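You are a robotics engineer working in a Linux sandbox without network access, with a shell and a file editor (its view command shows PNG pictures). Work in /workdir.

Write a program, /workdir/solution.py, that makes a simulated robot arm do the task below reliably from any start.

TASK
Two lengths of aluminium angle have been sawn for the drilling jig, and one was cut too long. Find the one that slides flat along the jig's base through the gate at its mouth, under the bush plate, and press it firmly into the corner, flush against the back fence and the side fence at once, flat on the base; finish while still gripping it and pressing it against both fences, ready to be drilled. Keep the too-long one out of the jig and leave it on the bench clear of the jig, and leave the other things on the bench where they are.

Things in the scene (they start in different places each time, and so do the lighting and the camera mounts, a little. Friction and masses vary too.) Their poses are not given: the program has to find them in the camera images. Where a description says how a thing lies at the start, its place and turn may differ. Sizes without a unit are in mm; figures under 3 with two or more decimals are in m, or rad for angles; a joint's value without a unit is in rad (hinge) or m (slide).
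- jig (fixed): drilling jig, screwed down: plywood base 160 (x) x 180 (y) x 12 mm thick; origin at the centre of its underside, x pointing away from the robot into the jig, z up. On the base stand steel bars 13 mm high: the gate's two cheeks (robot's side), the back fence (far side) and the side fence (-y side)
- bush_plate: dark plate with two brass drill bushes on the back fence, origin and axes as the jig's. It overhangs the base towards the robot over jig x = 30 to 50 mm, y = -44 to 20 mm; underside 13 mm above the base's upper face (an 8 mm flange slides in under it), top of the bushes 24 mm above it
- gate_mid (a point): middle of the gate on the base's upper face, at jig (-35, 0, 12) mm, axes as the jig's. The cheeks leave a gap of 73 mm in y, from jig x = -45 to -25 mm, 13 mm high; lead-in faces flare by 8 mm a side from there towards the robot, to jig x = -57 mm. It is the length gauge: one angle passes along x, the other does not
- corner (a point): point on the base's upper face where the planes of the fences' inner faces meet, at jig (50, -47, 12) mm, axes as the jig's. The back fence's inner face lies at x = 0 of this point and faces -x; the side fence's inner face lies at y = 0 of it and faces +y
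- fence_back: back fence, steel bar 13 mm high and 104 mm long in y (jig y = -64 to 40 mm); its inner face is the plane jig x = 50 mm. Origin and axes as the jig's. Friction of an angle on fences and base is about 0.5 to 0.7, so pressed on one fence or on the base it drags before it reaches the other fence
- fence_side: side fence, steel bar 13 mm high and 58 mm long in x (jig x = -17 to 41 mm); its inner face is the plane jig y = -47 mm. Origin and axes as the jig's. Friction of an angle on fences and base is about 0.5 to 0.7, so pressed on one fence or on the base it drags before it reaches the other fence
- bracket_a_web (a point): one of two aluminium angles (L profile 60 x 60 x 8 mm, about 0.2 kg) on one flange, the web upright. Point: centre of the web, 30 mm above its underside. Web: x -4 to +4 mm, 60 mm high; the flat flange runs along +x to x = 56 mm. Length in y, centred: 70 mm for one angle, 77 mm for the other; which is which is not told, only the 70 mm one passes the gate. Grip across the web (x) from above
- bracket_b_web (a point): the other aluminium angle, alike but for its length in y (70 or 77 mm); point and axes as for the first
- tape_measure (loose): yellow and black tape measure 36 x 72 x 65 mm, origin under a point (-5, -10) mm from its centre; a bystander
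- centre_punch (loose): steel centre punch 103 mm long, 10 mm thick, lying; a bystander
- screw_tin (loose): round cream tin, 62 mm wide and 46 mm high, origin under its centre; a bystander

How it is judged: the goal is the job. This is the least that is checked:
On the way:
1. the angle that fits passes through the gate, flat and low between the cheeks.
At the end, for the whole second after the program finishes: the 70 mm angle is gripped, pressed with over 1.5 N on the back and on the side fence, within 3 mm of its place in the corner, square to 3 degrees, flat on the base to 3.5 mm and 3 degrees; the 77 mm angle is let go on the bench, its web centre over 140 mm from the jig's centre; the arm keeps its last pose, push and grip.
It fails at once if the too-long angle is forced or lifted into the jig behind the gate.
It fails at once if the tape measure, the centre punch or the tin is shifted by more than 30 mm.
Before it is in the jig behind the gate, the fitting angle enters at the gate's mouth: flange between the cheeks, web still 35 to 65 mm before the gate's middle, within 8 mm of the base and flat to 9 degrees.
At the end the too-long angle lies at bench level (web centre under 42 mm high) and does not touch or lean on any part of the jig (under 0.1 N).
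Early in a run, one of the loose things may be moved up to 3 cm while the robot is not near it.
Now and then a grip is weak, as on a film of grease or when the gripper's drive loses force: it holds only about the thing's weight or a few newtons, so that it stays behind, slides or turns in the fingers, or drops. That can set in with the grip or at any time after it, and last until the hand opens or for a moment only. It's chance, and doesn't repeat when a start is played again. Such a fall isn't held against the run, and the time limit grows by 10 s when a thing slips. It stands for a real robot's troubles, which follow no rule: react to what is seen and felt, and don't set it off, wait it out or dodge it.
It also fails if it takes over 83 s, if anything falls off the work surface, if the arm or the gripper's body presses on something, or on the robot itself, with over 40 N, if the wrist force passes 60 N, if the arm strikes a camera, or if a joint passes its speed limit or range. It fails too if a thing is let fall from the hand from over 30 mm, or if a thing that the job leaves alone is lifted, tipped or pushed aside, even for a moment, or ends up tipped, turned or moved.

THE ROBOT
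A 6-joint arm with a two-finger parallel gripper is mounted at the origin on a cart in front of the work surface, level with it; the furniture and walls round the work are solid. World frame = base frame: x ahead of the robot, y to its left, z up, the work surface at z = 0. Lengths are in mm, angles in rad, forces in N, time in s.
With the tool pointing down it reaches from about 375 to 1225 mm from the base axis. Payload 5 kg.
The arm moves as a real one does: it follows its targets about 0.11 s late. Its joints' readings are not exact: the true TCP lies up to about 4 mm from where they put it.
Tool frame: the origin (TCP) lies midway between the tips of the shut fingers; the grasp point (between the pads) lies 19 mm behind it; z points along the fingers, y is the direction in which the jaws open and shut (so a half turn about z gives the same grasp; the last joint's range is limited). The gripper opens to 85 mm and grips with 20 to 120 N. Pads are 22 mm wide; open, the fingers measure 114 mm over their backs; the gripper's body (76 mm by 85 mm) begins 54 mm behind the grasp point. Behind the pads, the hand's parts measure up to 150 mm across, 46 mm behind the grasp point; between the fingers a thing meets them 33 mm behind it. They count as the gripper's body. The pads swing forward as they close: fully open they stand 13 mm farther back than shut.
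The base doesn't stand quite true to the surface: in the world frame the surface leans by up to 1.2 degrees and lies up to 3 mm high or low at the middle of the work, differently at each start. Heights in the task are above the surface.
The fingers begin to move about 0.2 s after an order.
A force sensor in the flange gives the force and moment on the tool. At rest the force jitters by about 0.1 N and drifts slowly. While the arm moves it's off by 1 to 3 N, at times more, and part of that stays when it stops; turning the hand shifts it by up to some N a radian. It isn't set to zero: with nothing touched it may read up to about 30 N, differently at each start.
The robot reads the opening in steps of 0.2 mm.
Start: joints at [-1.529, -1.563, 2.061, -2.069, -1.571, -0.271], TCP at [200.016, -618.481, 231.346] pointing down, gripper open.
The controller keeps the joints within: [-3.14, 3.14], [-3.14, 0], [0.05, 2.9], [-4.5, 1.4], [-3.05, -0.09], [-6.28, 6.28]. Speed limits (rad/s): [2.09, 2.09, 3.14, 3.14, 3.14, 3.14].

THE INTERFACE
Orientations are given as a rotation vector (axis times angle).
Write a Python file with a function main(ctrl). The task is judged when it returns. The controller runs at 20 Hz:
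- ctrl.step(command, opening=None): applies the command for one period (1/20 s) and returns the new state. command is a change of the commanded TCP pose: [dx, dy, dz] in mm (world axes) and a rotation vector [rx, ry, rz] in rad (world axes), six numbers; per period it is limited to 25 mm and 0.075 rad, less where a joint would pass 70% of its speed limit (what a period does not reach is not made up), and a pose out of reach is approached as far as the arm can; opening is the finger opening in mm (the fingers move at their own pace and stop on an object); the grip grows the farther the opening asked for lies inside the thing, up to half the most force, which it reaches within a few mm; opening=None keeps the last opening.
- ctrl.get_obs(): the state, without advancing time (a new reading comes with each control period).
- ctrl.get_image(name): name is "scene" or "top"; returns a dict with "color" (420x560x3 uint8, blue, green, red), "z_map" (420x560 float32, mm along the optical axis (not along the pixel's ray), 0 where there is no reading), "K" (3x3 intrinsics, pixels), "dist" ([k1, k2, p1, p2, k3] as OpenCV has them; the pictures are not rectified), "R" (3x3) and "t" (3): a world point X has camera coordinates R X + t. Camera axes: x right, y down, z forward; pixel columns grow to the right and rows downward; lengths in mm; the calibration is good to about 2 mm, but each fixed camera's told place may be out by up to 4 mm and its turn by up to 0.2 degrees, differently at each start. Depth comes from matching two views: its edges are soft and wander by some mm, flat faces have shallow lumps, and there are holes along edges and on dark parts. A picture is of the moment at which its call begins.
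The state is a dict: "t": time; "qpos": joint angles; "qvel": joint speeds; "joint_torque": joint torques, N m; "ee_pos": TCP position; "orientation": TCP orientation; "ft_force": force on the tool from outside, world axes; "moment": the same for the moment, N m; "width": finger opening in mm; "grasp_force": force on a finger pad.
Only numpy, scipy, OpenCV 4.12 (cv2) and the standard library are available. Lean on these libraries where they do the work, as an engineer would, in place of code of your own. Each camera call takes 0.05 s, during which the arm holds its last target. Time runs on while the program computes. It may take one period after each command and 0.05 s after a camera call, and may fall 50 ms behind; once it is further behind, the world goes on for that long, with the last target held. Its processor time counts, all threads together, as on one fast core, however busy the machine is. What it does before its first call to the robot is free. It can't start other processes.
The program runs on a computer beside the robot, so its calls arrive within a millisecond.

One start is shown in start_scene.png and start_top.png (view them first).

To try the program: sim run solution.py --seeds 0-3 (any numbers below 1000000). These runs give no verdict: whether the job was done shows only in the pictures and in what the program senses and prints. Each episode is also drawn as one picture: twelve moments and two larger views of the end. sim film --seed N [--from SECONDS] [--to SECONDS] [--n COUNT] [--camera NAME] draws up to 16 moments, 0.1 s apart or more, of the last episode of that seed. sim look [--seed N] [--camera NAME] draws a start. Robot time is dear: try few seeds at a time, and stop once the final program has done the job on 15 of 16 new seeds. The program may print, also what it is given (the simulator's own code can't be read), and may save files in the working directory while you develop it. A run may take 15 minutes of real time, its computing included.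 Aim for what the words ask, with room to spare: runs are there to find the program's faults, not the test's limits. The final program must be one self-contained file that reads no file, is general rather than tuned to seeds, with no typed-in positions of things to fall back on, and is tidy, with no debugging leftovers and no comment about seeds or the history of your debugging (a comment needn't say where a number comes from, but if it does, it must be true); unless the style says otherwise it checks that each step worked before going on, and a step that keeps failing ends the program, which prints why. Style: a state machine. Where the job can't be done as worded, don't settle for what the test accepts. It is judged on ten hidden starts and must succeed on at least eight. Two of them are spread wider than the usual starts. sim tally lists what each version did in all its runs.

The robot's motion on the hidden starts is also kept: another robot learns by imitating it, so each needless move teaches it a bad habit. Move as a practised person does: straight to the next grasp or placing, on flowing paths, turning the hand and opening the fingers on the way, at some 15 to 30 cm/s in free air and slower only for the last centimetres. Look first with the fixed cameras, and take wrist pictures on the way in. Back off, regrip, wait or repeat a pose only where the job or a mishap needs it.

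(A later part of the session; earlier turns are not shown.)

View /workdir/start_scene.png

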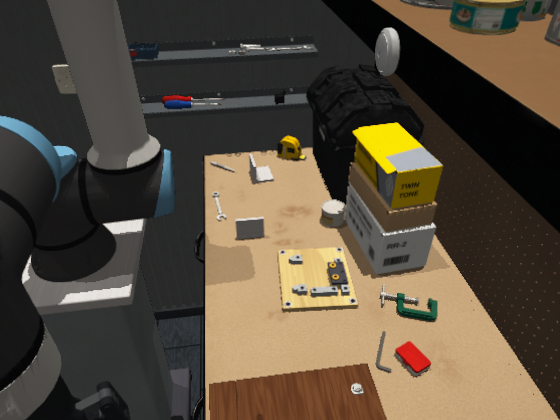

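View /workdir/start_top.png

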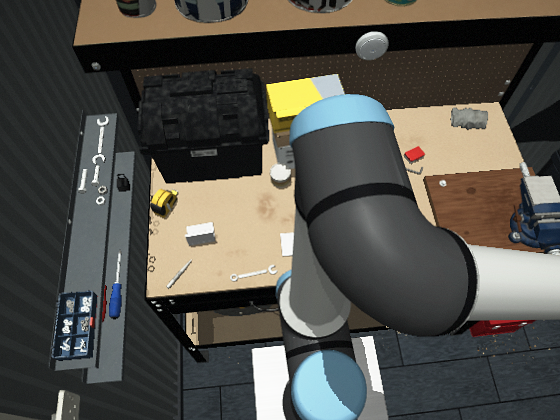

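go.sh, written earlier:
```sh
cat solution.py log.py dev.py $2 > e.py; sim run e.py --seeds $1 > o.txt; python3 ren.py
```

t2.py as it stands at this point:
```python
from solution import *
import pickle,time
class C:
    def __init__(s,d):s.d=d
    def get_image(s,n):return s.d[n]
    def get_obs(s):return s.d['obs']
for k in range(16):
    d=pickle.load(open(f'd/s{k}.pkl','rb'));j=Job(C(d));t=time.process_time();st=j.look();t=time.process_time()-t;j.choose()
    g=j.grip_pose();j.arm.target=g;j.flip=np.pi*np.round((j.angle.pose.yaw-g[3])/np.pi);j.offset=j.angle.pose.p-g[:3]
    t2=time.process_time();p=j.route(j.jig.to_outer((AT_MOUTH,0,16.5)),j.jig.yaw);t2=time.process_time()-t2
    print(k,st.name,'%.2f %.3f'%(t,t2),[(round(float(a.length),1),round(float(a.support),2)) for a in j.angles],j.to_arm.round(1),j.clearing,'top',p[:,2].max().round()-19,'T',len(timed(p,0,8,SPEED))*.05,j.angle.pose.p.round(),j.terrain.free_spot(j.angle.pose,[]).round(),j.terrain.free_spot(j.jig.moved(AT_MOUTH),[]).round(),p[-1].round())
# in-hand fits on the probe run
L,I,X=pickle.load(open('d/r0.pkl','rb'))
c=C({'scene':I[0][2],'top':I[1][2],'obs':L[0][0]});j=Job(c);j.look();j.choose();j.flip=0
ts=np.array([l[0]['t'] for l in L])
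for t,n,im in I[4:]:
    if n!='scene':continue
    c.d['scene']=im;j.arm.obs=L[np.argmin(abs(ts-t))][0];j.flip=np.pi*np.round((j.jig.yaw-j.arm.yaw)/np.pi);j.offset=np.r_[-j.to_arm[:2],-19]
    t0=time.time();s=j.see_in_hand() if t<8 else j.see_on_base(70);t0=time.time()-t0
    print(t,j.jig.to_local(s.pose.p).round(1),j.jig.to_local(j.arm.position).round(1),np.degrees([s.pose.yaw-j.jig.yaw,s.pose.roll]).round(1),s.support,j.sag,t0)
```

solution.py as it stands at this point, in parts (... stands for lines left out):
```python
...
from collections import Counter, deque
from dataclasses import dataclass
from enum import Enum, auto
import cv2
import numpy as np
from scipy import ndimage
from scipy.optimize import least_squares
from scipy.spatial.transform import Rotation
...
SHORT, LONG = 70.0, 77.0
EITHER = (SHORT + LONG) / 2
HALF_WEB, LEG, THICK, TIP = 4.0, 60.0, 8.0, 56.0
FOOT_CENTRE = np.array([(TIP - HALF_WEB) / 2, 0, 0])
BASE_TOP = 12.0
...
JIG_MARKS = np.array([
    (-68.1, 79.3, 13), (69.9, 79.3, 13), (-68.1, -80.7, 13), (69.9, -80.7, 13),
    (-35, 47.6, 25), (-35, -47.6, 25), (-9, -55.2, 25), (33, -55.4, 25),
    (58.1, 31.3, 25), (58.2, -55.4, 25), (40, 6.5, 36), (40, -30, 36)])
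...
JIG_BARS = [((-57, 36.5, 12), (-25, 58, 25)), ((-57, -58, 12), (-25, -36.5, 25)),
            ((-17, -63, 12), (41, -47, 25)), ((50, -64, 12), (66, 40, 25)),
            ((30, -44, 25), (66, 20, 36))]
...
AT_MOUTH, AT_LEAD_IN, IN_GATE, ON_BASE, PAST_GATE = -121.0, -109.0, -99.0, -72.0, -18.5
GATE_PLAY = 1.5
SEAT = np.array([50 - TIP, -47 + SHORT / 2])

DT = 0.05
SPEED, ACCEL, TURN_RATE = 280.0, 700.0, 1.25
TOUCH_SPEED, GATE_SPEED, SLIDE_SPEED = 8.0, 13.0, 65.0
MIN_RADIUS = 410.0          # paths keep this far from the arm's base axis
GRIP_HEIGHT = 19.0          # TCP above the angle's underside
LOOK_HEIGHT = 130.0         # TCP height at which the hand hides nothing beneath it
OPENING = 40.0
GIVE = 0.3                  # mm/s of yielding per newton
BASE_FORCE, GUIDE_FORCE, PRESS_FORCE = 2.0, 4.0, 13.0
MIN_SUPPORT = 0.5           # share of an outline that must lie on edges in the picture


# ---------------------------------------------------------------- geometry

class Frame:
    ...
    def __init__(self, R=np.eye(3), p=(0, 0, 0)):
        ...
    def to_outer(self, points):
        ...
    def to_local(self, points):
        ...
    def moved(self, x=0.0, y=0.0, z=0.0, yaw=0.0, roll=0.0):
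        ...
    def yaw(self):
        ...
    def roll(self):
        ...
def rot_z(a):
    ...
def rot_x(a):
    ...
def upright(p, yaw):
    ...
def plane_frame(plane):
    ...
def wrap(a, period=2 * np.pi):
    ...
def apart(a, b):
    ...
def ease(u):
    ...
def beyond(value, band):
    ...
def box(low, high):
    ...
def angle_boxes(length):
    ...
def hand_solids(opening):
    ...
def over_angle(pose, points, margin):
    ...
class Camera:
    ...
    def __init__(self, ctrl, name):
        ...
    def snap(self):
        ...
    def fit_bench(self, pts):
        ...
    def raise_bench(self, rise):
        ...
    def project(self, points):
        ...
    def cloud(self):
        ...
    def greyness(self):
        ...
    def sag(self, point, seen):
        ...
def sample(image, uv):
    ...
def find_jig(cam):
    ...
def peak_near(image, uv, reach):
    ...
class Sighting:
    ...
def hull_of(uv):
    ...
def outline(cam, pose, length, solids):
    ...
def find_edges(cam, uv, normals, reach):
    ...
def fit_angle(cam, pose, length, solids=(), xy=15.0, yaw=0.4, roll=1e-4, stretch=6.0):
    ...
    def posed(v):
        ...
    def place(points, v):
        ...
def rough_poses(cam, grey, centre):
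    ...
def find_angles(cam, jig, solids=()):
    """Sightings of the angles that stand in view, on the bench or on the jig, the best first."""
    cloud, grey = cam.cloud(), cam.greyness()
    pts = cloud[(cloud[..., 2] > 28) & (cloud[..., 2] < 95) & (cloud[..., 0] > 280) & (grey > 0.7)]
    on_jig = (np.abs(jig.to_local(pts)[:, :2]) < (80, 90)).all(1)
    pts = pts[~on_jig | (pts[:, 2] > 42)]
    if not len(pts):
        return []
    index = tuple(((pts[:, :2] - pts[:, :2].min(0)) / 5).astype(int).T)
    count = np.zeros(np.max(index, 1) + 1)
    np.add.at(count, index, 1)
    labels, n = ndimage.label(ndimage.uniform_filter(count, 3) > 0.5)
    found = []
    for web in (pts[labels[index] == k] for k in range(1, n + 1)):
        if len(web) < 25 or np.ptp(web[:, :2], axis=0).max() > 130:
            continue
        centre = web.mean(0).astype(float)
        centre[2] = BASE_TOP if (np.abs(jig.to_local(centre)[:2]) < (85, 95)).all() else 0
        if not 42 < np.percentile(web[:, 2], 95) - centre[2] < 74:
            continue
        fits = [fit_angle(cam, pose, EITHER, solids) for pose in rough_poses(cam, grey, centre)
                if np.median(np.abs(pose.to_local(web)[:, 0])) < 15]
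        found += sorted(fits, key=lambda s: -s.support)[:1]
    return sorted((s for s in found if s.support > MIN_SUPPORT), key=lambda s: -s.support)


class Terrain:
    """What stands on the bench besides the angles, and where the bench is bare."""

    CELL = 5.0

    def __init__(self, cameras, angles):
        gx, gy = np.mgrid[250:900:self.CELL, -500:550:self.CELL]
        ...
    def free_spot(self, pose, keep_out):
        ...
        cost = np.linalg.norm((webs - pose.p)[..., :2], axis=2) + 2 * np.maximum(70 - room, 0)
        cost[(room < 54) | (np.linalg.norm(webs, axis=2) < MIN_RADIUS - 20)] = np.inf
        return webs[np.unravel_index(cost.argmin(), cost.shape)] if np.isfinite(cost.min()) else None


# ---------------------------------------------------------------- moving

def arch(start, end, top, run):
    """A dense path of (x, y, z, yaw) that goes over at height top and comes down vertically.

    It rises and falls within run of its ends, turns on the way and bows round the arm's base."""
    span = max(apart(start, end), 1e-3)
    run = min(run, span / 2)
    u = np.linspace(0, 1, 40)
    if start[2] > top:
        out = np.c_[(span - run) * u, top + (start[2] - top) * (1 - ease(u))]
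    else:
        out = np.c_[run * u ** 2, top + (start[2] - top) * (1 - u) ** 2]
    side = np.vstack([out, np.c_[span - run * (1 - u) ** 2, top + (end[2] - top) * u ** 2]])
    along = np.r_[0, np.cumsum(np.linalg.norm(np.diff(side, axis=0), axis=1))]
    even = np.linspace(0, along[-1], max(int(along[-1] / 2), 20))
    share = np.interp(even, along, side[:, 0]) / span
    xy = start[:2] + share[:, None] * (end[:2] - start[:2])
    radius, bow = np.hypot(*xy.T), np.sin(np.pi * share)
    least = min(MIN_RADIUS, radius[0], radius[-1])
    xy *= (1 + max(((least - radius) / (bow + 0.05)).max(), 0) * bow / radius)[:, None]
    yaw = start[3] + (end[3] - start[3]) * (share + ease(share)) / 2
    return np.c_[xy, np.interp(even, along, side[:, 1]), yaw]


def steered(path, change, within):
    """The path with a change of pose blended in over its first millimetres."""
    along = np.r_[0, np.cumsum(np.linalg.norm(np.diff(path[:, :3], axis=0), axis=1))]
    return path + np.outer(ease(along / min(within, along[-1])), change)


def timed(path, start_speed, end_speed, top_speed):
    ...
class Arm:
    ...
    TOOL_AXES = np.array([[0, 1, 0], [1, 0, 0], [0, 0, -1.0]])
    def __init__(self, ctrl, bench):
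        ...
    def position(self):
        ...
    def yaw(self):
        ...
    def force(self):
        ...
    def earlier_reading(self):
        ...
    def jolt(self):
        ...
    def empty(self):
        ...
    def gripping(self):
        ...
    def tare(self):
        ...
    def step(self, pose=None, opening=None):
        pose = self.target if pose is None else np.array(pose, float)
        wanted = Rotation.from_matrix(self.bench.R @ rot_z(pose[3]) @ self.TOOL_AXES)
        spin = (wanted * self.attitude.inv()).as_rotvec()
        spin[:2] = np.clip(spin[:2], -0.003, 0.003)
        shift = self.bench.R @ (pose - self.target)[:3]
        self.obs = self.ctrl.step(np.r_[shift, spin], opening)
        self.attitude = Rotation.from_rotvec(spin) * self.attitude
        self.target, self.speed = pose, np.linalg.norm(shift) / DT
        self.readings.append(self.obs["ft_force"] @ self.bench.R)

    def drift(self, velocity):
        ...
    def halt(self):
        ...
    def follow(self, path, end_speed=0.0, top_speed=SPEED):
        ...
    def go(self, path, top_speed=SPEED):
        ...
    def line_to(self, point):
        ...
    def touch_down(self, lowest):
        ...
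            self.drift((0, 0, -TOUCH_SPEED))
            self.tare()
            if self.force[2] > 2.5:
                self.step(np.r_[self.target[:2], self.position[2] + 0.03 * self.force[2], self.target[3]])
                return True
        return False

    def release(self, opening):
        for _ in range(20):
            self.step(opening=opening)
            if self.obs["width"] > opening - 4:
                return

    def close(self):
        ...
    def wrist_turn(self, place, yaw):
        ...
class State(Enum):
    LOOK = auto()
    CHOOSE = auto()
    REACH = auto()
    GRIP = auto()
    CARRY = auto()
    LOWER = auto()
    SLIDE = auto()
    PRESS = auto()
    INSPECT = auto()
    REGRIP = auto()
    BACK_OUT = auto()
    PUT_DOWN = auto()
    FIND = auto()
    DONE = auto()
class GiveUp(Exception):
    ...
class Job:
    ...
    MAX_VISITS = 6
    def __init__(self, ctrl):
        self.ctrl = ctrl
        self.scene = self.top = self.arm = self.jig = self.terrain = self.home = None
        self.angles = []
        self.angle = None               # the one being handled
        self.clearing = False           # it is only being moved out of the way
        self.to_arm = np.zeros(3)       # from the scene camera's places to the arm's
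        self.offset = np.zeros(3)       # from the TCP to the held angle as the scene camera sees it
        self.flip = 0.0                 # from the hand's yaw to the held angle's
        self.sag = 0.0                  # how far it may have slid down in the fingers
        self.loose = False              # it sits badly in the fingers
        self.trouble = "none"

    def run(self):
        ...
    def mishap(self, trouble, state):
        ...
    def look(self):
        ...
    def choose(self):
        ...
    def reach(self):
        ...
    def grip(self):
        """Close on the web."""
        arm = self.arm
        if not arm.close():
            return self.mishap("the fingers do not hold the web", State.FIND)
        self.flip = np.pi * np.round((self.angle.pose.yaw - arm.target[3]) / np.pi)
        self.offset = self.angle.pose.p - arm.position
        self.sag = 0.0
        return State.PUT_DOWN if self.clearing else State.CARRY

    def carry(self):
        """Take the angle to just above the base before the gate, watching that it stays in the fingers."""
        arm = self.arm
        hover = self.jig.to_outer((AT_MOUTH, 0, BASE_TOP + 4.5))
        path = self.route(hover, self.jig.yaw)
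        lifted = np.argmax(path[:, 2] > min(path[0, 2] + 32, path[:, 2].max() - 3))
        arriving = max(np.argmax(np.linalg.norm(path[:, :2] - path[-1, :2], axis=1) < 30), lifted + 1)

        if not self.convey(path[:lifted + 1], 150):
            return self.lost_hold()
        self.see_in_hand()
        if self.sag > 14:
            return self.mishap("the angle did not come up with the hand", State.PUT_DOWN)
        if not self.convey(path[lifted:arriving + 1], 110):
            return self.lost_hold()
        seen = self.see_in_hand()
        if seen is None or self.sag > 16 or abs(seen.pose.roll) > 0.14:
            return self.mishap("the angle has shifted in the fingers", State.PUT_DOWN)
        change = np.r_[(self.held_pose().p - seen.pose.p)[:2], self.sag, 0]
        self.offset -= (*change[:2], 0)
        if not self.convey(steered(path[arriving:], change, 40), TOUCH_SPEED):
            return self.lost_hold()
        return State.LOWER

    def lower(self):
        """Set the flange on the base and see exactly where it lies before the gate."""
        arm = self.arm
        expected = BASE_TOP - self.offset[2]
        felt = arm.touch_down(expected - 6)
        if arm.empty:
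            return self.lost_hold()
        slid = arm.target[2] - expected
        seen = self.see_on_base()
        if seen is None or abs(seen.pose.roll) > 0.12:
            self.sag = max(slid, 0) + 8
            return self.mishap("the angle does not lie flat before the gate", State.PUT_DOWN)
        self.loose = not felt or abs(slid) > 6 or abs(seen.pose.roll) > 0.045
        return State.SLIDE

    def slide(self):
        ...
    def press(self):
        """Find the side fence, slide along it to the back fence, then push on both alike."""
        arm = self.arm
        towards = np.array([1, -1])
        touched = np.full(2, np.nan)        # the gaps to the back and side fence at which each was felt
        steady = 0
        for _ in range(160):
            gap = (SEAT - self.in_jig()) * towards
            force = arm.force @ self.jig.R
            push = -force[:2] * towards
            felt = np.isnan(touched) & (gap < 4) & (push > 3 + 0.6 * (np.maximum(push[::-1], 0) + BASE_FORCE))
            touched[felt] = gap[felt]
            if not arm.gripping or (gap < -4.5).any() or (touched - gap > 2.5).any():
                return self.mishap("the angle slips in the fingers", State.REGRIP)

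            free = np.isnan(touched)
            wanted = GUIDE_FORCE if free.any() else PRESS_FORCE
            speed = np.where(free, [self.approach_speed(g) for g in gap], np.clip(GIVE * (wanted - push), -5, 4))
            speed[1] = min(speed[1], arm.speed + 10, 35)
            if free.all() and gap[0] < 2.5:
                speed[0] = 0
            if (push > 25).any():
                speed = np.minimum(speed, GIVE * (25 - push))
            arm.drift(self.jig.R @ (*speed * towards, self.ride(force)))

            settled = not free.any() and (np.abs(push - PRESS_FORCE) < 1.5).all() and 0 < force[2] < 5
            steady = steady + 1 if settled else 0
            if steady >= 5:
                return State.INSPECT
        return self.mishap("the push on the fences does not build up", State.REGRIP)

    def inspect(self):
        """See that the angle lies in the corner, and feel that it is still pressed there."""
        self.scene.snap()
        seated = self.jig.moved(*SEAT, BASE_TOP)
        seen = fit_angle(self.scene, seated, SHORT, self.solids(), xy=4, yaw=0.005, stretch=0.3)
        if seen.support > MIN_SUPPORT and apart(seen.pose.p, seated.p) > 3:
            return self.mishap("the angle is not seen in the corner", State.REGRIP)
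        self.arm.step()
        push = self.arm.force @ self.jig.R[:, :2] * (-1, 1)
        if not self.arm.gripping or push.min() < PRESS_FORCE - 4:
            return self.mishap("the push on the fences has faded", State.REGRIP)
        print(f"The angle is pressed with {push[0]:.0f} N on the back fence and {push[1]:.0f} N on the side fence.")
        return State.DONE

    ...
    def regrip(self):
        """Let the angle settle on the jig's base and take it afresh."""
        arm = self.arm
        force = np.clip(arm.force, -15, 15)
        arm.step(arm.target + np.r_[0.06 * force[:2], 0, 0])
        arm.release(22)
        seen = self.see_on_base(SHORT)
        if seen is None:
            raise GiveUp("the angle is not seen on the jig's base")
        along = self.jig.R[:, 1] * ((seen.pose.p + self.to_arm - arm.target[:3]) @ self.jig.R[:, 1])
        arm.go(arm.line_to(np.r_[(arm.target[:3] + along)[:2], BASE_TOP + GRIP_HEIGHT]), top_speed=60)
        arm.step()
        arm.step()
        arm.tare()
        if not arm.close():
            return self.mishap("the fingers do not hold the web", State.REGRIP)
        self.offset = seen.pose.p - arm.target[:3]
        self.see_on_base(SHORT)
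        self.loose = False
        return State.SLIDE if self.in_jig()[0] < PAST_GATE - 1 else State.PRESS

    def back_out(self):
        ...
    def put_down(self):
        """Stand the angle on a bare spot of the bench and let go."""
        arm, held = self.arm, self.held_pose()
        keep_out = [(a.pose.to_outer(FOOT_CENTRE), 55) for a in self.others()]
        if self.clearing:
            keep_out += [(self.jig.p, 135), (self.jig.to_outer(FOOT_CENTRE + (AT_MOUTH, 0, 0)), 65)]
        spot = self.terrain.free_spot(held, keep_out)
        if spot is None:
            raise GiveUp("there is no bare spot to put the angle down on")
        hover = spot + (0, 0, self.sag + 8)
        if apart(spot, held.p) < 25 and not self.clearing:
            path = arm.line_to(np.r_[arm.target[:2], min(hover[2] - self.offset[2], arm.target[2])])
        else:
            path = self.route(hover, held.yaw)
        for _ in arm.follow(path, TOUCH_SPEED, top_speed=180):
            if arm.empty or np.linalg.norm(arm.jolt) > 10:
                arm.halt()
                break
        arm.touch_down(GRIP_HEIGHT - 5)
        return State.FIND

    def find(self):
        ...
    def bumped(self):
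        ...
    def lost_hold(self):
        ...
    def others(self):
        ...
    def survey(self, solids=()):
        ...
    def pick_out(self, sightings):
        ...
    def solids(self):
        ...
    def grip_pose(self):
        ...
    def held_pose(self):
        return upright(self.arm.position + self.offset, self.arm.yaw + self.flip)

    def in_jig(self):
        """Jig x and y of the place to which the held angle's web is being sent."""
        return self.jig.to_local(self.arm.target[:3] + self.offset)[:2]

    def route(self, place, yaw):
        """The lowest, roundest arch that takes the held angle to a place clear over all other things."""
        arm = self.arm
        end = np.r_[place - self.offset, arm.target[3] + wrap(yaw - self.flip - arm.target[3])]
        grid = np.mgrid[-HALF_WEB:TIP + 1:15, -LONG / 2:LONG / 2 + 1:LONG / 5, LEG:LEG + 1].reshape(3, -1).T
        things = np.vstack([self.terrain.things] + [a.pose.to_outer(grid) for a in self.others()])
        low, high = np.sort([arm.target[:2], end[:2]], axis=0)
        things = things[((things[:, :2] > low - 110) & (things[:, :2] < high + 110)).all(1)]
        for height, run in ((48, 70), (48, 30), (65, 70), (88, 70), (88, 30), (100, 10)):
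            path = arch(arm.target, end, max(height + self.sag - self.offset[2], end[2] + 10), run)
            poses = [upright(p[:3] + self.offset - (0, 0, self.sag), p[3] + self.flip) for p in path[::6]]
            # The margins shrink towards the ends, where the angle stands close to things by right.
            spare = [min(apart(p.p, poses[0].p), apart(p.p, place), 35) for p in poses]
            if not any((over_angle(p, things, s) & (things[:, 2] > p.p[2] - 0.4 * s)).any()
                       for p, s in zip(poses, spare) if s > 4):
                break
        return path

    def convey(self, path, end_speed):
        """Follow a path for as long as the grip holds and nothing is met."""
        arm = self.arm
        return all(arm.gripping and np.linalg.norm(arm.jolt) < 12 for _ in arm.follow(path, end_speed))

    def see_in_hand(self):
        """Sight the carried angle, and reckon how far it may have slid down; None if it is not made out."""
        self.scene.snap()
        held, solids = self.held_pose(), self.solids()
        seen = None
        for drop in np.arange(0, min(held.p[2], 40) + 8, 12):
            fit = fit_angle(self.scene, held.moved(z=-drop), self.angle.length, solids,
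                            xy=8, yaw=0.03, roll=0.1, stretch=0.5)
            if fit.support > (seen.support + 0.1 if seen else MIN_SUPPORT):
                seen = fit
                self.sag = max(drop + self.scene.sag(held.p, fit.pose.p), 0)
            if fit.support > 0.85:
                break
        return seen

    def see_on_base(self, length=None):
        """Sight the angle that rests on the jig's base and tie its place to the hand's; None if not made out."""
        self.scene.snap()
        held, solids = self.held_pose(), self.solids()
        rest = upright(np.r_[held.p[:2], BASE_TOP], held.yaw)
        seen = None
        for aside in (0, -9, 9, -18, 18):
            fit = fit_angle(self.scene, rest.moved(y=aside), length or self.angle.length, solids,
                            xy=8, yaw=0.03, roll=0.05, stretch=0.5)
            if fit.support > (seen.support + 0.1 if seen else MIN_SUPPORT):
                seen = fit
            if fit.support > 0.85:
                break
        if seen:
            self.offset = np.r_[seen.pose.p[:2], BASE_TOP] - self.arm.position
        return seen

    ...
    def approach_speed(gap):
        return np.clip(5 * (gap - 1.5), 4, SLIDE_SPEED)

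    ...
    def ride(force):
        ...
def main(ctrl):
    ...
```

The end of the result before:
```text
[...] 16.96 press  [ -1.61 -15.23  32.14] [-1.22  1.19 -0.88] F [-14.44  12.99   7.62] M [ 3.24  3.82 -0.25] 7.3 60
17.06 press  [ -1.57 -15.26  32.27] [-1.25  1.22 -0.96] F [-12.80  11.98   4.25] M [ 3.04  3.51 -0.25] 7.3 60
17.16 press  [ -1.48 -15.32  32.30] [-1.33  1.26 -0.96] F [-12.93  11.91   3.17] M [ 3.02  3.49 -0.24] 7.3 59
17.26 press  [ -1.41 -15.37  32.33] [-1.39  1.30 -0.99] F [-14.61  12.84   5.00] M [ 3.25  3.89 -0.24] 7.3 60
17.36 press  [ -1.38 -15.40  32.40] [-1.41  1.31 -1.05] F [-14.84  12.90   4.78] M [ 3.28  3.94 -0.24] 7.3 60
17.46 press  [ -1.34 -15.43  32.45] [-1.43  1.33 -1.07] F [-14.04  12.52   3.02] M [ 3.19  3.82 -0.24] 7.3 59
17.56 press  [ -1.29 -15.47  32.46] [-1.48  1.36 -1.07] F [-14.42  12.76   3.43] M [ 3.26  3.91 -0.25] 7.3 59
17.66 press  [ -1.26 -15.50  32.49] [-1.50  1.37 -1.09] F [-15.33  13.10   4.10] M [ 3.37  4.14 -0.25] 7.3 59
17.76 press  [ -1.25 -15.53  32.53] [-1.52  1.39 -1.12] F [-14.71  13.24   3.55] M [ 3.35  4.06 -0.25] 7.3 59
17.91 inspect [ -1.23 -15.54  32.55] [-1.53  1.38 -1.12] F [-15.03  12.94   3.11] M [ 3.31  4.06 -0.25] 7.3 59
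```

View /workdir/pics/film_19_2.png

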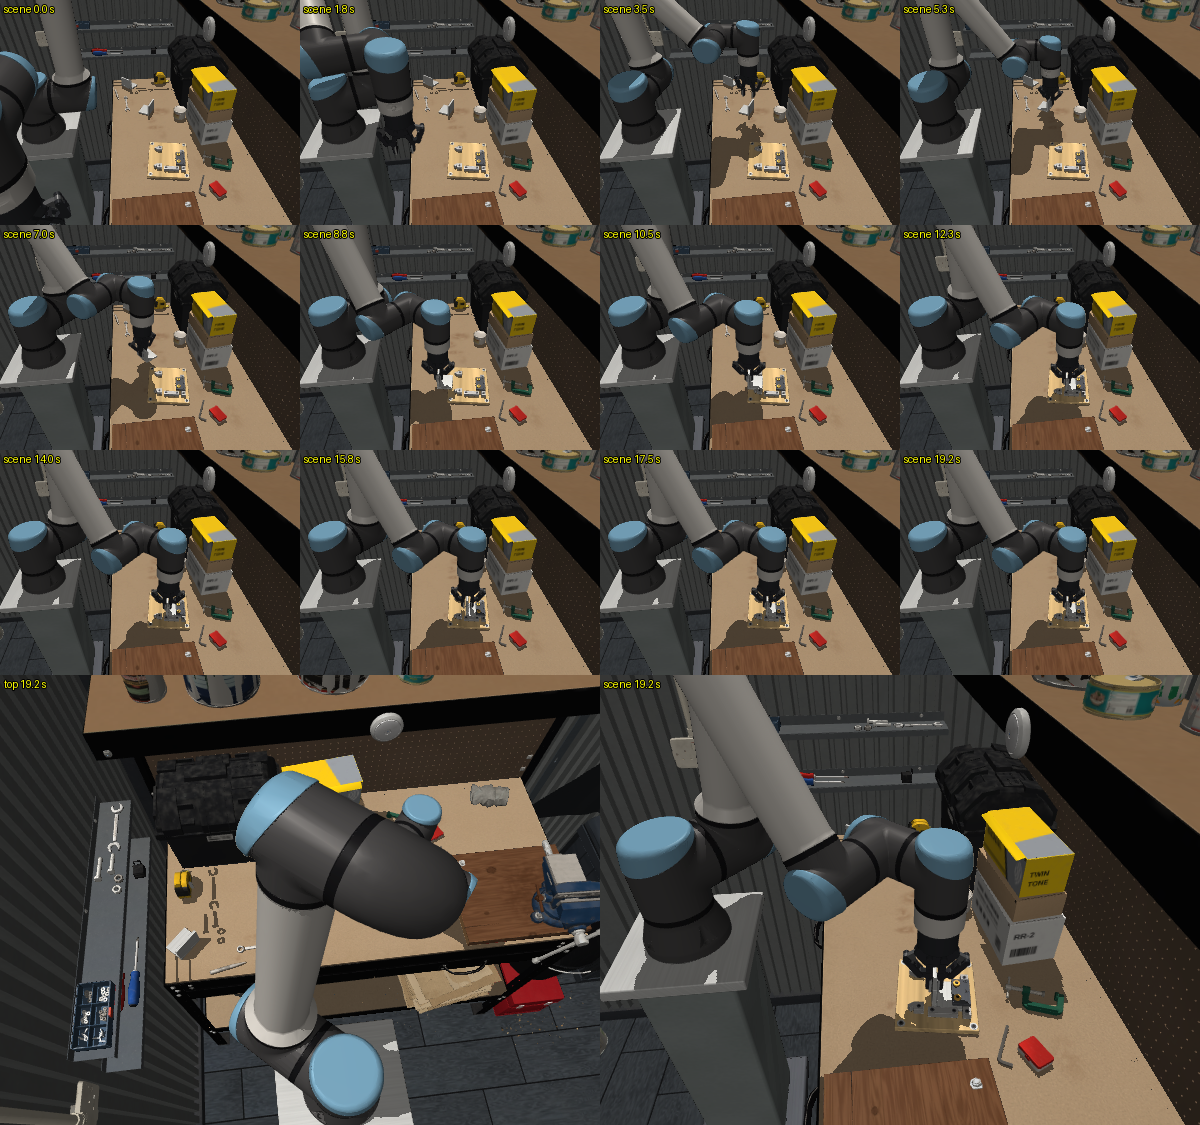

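```bash
cd /workdir; python3 - <<'E'
s=open('solution.py').read()
def rep(a,b):
    global s
    assert s.count(a)==1,(s.count(a),a)
    s=s.replace(a,b)
rep('BASE_FORCE, GUIDE_FORCE, PRESS_FORCE = 2.0, 4.0, 13.0','BASE_FORCE, GUIDE_FORCE, PRESS_FORCE = 2.0, 4.5, 15.0')
rep('''    along = np.r_[0, np.cumsum(np.linalg.norm(np.diff(side, axis=0), axis=1))]
    even = np.linspace(0, along[-1], max(int(along[-1] / 2), 20))
    share = np.interp(even, along, side[:, 0]) / span
''','''    along = run_length(side * (1 + 60 * abs(end[3] - start[3]) / span, 1))
    even = np.linspace(0, along[-1], max(int(along[-1] / 2), 20))
    share = np.interp(even, along, side[:, 0]) / span
''')
rep('''    along = np.r_[0, np.cumsum(np.linalg.norm(np.diff(path[:, :3], axis=0), axis=1))]
''','''    along = run_length(path[:, :3])
''')
rep('''def arch(start''','''def run_length(points):
    return np.r_[0, np.cumsum(np.linalg.norm(np.diff(points, axis=0), axis=1))]


def arch(start''')
rep('''        spin[:2] = np.clip(spin[:2], -0.003, 0.003)
''','''        spin = np.clip(spin, (-0.003, -0.003, -0.07), (0.003, 0.003, 0.07))
''')
# press
rep('''            gap = (SEAT - self.in_jig()) * towards
''','''            gap = (SEAT - self.jig.to_local(self.held_pose().p)[:2]) * towards
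''')
rep('''(gap < -4.5).any() or (touched - gap > 2.5).any():''','''(gap < -4).any() or (touched - gap > 1.6).any():''')
rep('''            speed = np.where(free, [self.approach_speed(g) for g in gap], np.clip(GIVE * (wanted - push), -5, 4))
            speed[1] = min(speed[1], arm.speed + 10, 35)
            if free.all() and gap[0] < 2.5:
                speed[0] = 0
''','''            to_go = (SEAT - self.in_jig()) * towards
            speed = np.where(free, self.approach_speed(to_go), np.clip(GIVE * (wanted - push), -5, 4))
            speed[1] = min(speed[1], 35)
            if free.all() and to_go[0] < 2:
                speed[0] = 0
''')
rep('''(np.abs(push - PRESS_FORCE) < 1.5).all() and 0 < force[2] < 5''','''(np.abs(push - PRESS_FORCE) < 3).all() and 0 < force[2] < 6''')
rep('if steady >= 5:','if steady >= 4:')
rep('push.min() < PRESS_FORCE - 4','push.min() < PRESS_FORCE - 5')
rep('apart(seen.pose.p, seated.p) > 3','apart(seen.pose.p, seated.p) > 2.2')
rep('np.clip(5 * (gap - 1.5), 4, SLIDE_SPEED)','np.clip(5 * (gap - 1), 5.5, SLIDE_SPEED)')
# regrip
a=s.index('        force = np.clip(arm.force, -15, 15)');b=s.index('        self.loose = False\n        return State.SLIDE if')
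s=s[:a]+'''        arm.step(arm.target + np.r_[0.08 * np.clip(arm.force[:2], -15, 15), 0, 0])
        arm.release(22)
        across = self.offset @ self.jig.R[:, 0]
        seen = self.see_on_base()
        if seen is None:
            raise GiveUp("the angle is not seen on the jig's base")
        # Closing draws the angle a little away from the back fence, so that it cannot jam against it.
        x, y, _ = self.jig.to_local(seen.pose.p)
        grip = (min(x, SEAT[0] - 2.5) - across, y + self.to_arm @ self.jig.R[:, 1], BASE_TOP + GRIP_HEIGHT)
        arm.go(arm.line_to(self.jig.to_outer(grip)), top_speed=60)
        arm.settle()
        arm.tare()
        self.offset = seen.pose.p - arm.position
        if not arm.close():
            return self.mishap("the fingers do not hold the web", State.REGRIP)
        self.see_on_base()
'''+s[b:]
rep('''    def release(self, opening):''','''    def settle(self):
        for _ in range(4):
            self.step()

    def release(self, opening):''')
rep('''            arm.step()
            arm.step()
            self.scene.snap()''','''            arm.settle()
            self.scene.snap()''')
rep('def see_on_base(self, length=None):','def see_on_base(self):')
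rep('length or self.angle.length','self.angle.length')
rep('''        if not arm.close():
            return self.mishap("the fingers do not hold the web", State.FIND)
''','''        if not arm.close():
            if abs(arm.obs["width"] - THICK) > 3:
                return self.mishap("the web is not between the fingers", State.FIND)
            arm.release(20)
            return self.mishap("the grip is weak", State.GRIP)
''')
rep('self.sag > 16 or','self.sag > 20 or')
# route
a=s.index('    def route(');b=s.index('    def convey(')
s=s[:a]+'''    def route(self, place, yaw, arches, wariness):
        """The first of the arches (height, run) that takes the held angle to a place clear over all else.

        The margin, wide enough for a thing to have been moved, widens from the start at the rate wariness."""
        arm = self.arm
        end = np.r_[place - self.offset, arm.target[3] + wrap(yaw - self.flip - arm.target[3])]
        lid = np.mgrid[-HALF_WEB:TIP + 1:15, -LONG / 2:LONG / 2 + 1:LONG / 5, LEG:LEG + 1].reshape(3, -1).T
        things = np.vstack([self.terrain.things] + [a.pose.to_outer(lid) for a in self.others()])
        low, high = np.sort([arm.target[:2], end[:2]], axis=0)
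        things = things[((things[:, :2] > low - 120) & (things[:, :2] < high + 120)).all(1)]

        def grazes(pose):
            held = upright(pose[:3] + self.offset - (0, 0, self.sag), pose[3] + self.flip)
            gone, left = apart(pose, arm.target), apart(pose, end)
            below = things[:, 2] > held.p[2] - 0.4 * min(gone, left, 35)
            return min(gone, left) > 3 and (below & over_angle(held, things, min(wariness * gone, left, 35))).any()

        for height, run in arches:
            path = arch(arm.target, end, max(height + self.sag - self.offset[2], end[2] + 5), run)
            if not any(map(grazes, path[::4])):
                break
        return path

'''+s[b:]
rep('self.route(hover, self.jig.yaw)','self.route(hover, self.jig.yaw, ARCHES, wariness=4)')
rep('self.route(hover, held.yaw)','self.route(hover, held.yaw, [(30, 20)] + ARCHES, wariness=0.5)')
rep('''OPENING = 40.0
''','''ARCHES = [(48, 70), (48, 30), (65, 70), (88, 70), (88, 35), (100, 15)]      # carrying height, run of the rise
OPENING = 40.0
''')
# merged blobs
a=s.index('    found = []\n    for web in');b=s.index('class Terrain')
s=s[:a]+'''    blobs = [pts[labels[index] == k] for k in range(1, n + 1)]
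    found = []
    while blobs:
        web = blobs.pop()
        if len(web) < 25:
            continue
        centre = web.mean(0).astype(float)
        lengthwise = (web - centre)[:, :2] @ np.linalg.eigh(np.cov(web[:, :2].T))[1][:, 1]
        centre[2] = BASE_TOP if (np.abs(jig.to_local(centre)[:2]) < (85, 95)).all() else 0
        if np.ptp(lengthwise) > 190 or not 42 < np.percentile(web[:, 2], 90) - centre[2] < 72:
            continue
        fits = [fit_angle(cam, pose, EITHER, solids) for pose in rough_poses(cam, grey, centre)
                if np.median(np.abs(pose.to_local(web)[:, 0])) < 15]
        best = max(fits, key=lambda s: s.support, default=None)
        if best and best.support > MIN_SUPPORT and all(apart(best.pose.p, s.pose.p) > 30 for s in found):
            found.append(best)
        elif np.ptp(lengthwise) > 95:       # perhaps an angle run together with its neighbour
            blobs += [web[lengthwise < 0], web[lengthwise >= 0]]
    return sorted(found, key=lambda s: -s.support)


'''+s[b:]
open('solution.py','w').write(s)
s=open('t2.py').read().replace(",j.jig.yaw);t2",",j.jig.yaw,ARCHES,4);t2").replace("see_on_base(70)","see_on_base()")
open('t2.py','w').write(s)
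E
OMP_NUM_THREADS=1 python3 t2.py | cut -c1-120; sh go.sh 8-11
```

```text
0 CHOOSE 0.41 0.002 [(76.6, 1.0), (68.7, 0.92)] [ 0.8 -2.   0. ] False top 48.0 T 1.5 [477. -16.   0.] [479. -15.   0.] 
1 CHOOSE 0.43 0.002 [(68.3, 0.96), (75.8, 0.91)] [-3.2  0.   0. ] False top 48.0 T 1.4500000000000002 [467. -40.   0.] [
2 CHOOSE 0.39 0.004 [(71.4, 0.98), (76.6, 0.73)] [ 3.2 -1.7  0. ] False top 48.0 T 2.9000000000000004 [512.  91.   0.] [
3 CHOOSE 0.39 0.002 [(75.7, 1.0), (69.0, 1.0)] [-0.5 -1.3  0. ] False top 48.0 T 1.6500000000000001 [505.  34.   0.] [50
4 CHOOSE 0.50 0.003 [(68.7, 1.0), (75.7, 0.97)] [ 0.3 -2.   0. ] False top 48.0 T 2.4000000000000004 [435. 159.   0.] [4
5 CHOOSE 0.45 0.005 [(68.6, 0.98), (76.4, 0.97)] [ 0.  -2.5  0. ] False top 88.0 T 2.2 [493. 170.   0.] [494. 170.   0.]
6 CHOOSE 0.43 0.005 [(76.0, 1.0), (69.2, 0.99)] [ 0.1 -1.3  0. ] False top 88.0 T 2.75 [514. 198.   0.] [512. 197.   0.]
7 CHOOSE 0.34 0.003 [(68.5, 0.98), (76.4, 0.63)] [ 1.5 -1.7  0. ] False top 48.0 T 2.5 [445. -16.   0.] [447. -16.   0.]
8 CHOOSE 0.44 0.008 [(76.1, 0.97), (69.1, 0.76)] [-1.1 -2.2  0. ] False top 88.0 T 3.1 [486. 363.   0.] [486. 364.   0.]
9 CHOOSE 0.41 0.005 [(76.4, 0.99), (69.5, 0.94)] [ 4.4 -2.5  0. ] False top 88.0 T 2.75 [407. 289.   0.] [409. 290.   0.
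10 CHOOSE 0.40 0.002 [(76.7, 1.0), (69.4, 0.99)] [ 1.2 -1.1  0. ] False top 48.0 T 1.6500000000000001 [482.  99.   0.] [
11 CHOOSE 0.36 0.006 [(70.2, 0.94), (77.2, 0.94)] [0.  0.1 0. ] False top 88.0 T 3.35 [548. 203.   0.] [550. 201.   0.] 
12 CHOOSE 0.37 0.003 [(69.5, 1.0), (75.7, 0.94)] [-1.5 -1.9  0. ] False top 48.0 T 2.2 [538. 146.   0.] [539. 144.   0.]
13 CHOOSE 0.36 0.003 [(76.6, 1.0), (70.0, 1.0)] [ 1.9 -1.6  0. ] False top 48.0 T 1.9000000000000001 [455. 132.   0.] [4
14 CHOOSE 0.39 0.005 [(69.2, 1.0), (76.2, 0.98)] [-0.9  0.3  0. ] False top 88.0 T 2.75 [519. 273.   0.] [518. 275.   0.
15 CHOOSE 0.36 0.006 [(75.5, 0.98), (68.9, 0.98)] [0.4 0.7 0. ] False top 88.0 T 2.85 [448. 261.   0.] [446. 259.   0.] 
7.275 [-122.5   -2.6   23.7] [-120.3    0.2   42.7] [-0.3  0.7] 0.9868421052631579 4.897887374898032 0.01079773902893066
9.475 [-122.    -2.8   12. ] [-119.7   -0.2   31.2] [0.1 0.8] 1.0 4.897887374898032 0.011211395263671875
16.325 [-18.9  -1.2  12. ] [-16.2   1.1  32. ] [0.1 0.2] 1.0 4.897887374898032 0.009415388107299805
22.875 [ -6.1 -12.4  12. ] [-3.5 -9.7 31.8] [0.  0.3] 1.0 4.897887374898032 0.009940862655639648
seed 8: ran (17.24 s, 0.29 s of it while the program computed)
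  peaks (forces smoothed over 0.04 s; joint_speed as a share of its limit): {'wrist_N': 22.22, 'joint_speed': 0.59}
  printed:
      fit reach 4.5 d [16.4  3.  -0. ] jig [ 29.5 536.2  -0. ] yaw 0.0 roll -0.0 sup 0.69
      fit carry 6.2 d [0.8 0.5 0. ] jig [ 29.8 536.1  17.5] yaw 1.1 roll -1.5 sup 0.76
      fit carry 6.2 d [ 2.3 19.3  0. ] jig [ 33.5 554.6   5.5] yaw 0.9 roll -2.2 sup 0.75
      fit carry 6.2 d [ 3.9 37.9  0. ] jig [ 37.3 572.8  -6.5] yaw 0.7 roll -3.0 sup 0.74
      fit carry 8.7 d [1.7 5.7 0. ] jig [-107.    46.8   87.9] yaw -0.0 roll 0.7 sup 0.93
      fit lower 10.3 d [ 0.1 -2.5  0. ] jig [-121.    -2.7   12. ] yaw 0.4 roll 0.7 sup 1.00
      fit inspect 15.9 d [0.3 0.3 0. ] jig [ -5.7 -11.7  12. ] yaw -0.0 roll 0.0 sup 1.00
    The angle is pressed with 14 N on the back fence and 14 N on the side fence.
    look@0.0 choose@0.4 reach@0.4 grip@5.3 carry@5.8 lower@9.4 slide@10.3 press@13.0 inspect@15.8 L [76.0, 69.1] off [  3.4   4.9 -17.4] end [ -3.8 -15.1]
seed 9: ran (20.79 s, 0.29 s of it while the program computed)
  peaks (forces smoothed over 0.04 s; joint_speed as a share of its limit): {'wrist_N': 22.44, 'joint_speed': 0.39}
  printed:
      fit reach 4.2 d [-13.3  19.3  -0. ] jig [-37.3 471.7  -0. ] yaw 0.4 roll -0.0 sup 0.93
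      fit carry 6.0 d [-1.9 -0.4  0. ] jig [-39.7 470.5  18.6] yaw 0.7 roll 0.2 sup 0.97
      fit carry 6.3 d [ -0.4 -19.7   0. ] jig [-38.7 440.2  62.8] yaw 0.2 roll 3.1 sup 0.89
    6.3 s: the grip is weak or the angle met something; next PUT_DOWN
      fit reach 8.2 d [-0. -0.  0.] jig [-35.7 479.1   0. ] yaw 0.1 roll -0.0 sup 0.90
      fit carry 10.2 d [-2.5  0.8  0. ] jig [-38.7 479.1  18.6] yaw 0.8 roll -1.0 sup 0.95
      fit carry 12.3 d [2.6 2.6 0. ] jig [-99.5  40.9  84.3] yaw 0.2 roll -0.2 sup 0.91
      fit lower 13.6 d [-0.1 -0.6  0. ] jig [-121.    -0.7   12. ] yaw 0.2 roll 0.1 sup 0.96
      fit inspect 19.4 d [0.4 0.5 0. ] jig [ -5.6 -11.5  12. ] yaw 0.0 roll -0.0 sup 1.00
    The angle is pressed with 13 N on the back fence and 13 N on the side fence.
    look@0.0 choose@0.4 reach@0.4 grip@5.1 carry@5.6 put_down@6.3 find@6.5 choose@8.0 reach@8.0 grip@9.3 carry@9.8 lower@12.9 slide@13.6 press@16.3 inspect@19.4 L [76.4, 69.5] off [ -1.5   4.7 -19.5] end [ -3.6 -15.1]
seed 10: ran (14.51 s, 0.26 s of it while the program computed)
  peaks (forces smoothed over 0.04 s; joint_speed as a share of its limit): {'wrist_N': 21.79, 'joint_speed': 0.54}
  printed:
      fit reach 3.6 d [ 0.2 -0.4 -0. ] jig [-113.4  242.9   -0. ] yaw -0.4 roll -0.0 sup 0.97
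      fit carry 5.2 d [-0.9  3.2  0. ] jig [-115.4  241.2   19.4] yaw -0.3 roll -0.0 sup 0.97
      fit carry 6.3 d [1.4 1.3 0. ] jig [-118.5   44.4   46.2] yaw 0.1 roll 0.0 sup 1.00
      fit lower 7.5 d [0.8 0.2 0. ] jig [-120.     0.2   12. ] yaw 0.1 roll -0.8 sup 0.97
      fit inspect 13.2 d [0.6 0.2 0. ] jig [ -5.4 -11.7  12. ] yaw 0.0 roll -0.0 sup 1.00
    The angle is pressed with 13 N on the back fence and 14 N on the side fence.
    look@0.0 choose@0.4 reach@0.4 grip@4.3 carry@4.8 lower@6.8 slide@7.5 press@10.2 inspect@13.1 L [76.6, 69.4] off [  0.3   2.8 -19.2] end [ -3.3 -15. ]
seed 11: ran (16.93 s, 0.23 s of it while the program computed)
  peaks (forces smoothed over 0.04 s; joint_speed as a share of its limit): {'wrist_N': 23.58, 'joint_speed': 0.57}
  printed:
      fit reach 3.9 d [  5.8 -21.    0. ] jig [ 10.  436.7   0. ] yaw -0.2 roll 0.0 sup 0.95
      fit carry 5.7 d [-6.2 -1.8  0. ] jig [  3.7 433.2  17.4] yaw 0.0 roll 0.5 sup 0.95
      fit carry 8.3 d [-2.7  6.3  0. ] jig [-110.1   46.9   87.9] yaw 0.4 roll -1.2 sup 0.94
      fit lower 9.9 d [-0.6 -1.1  0. ] jig [-121.2   -1.4   12. ] yaw 0.2 roll 0.3 sup 1.00
      fit inspect 15.6 d [0.2 0.2 0. ] jig [ -5.9 -11.8  12. ] yaw 0.0 roll -0.0 sup 1.00
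    The angle is pressed with 13 N on the back fence and 14 N on the side fence.
    look@0.0 choose@0.3 reach@0.3 grip@4.8 carry@5.3 lower@9.0 slide@9.9 press@12.6 inspect@15.5 L [70.2, 77.3] off [ -4.3   4.3 -17.5] end [ -3.4 -14.2]
seed 8 drawn, picture: /workdir/pics/film_23_8.png
seed 9 drawn, picture: /workdir/pics/film_23_9.png
seed 10 drawn, picture: /workdir/pics/film_23_10.png
seed 11 drawn, picture: /workdir/pics/film_23_11.png
4 run
```

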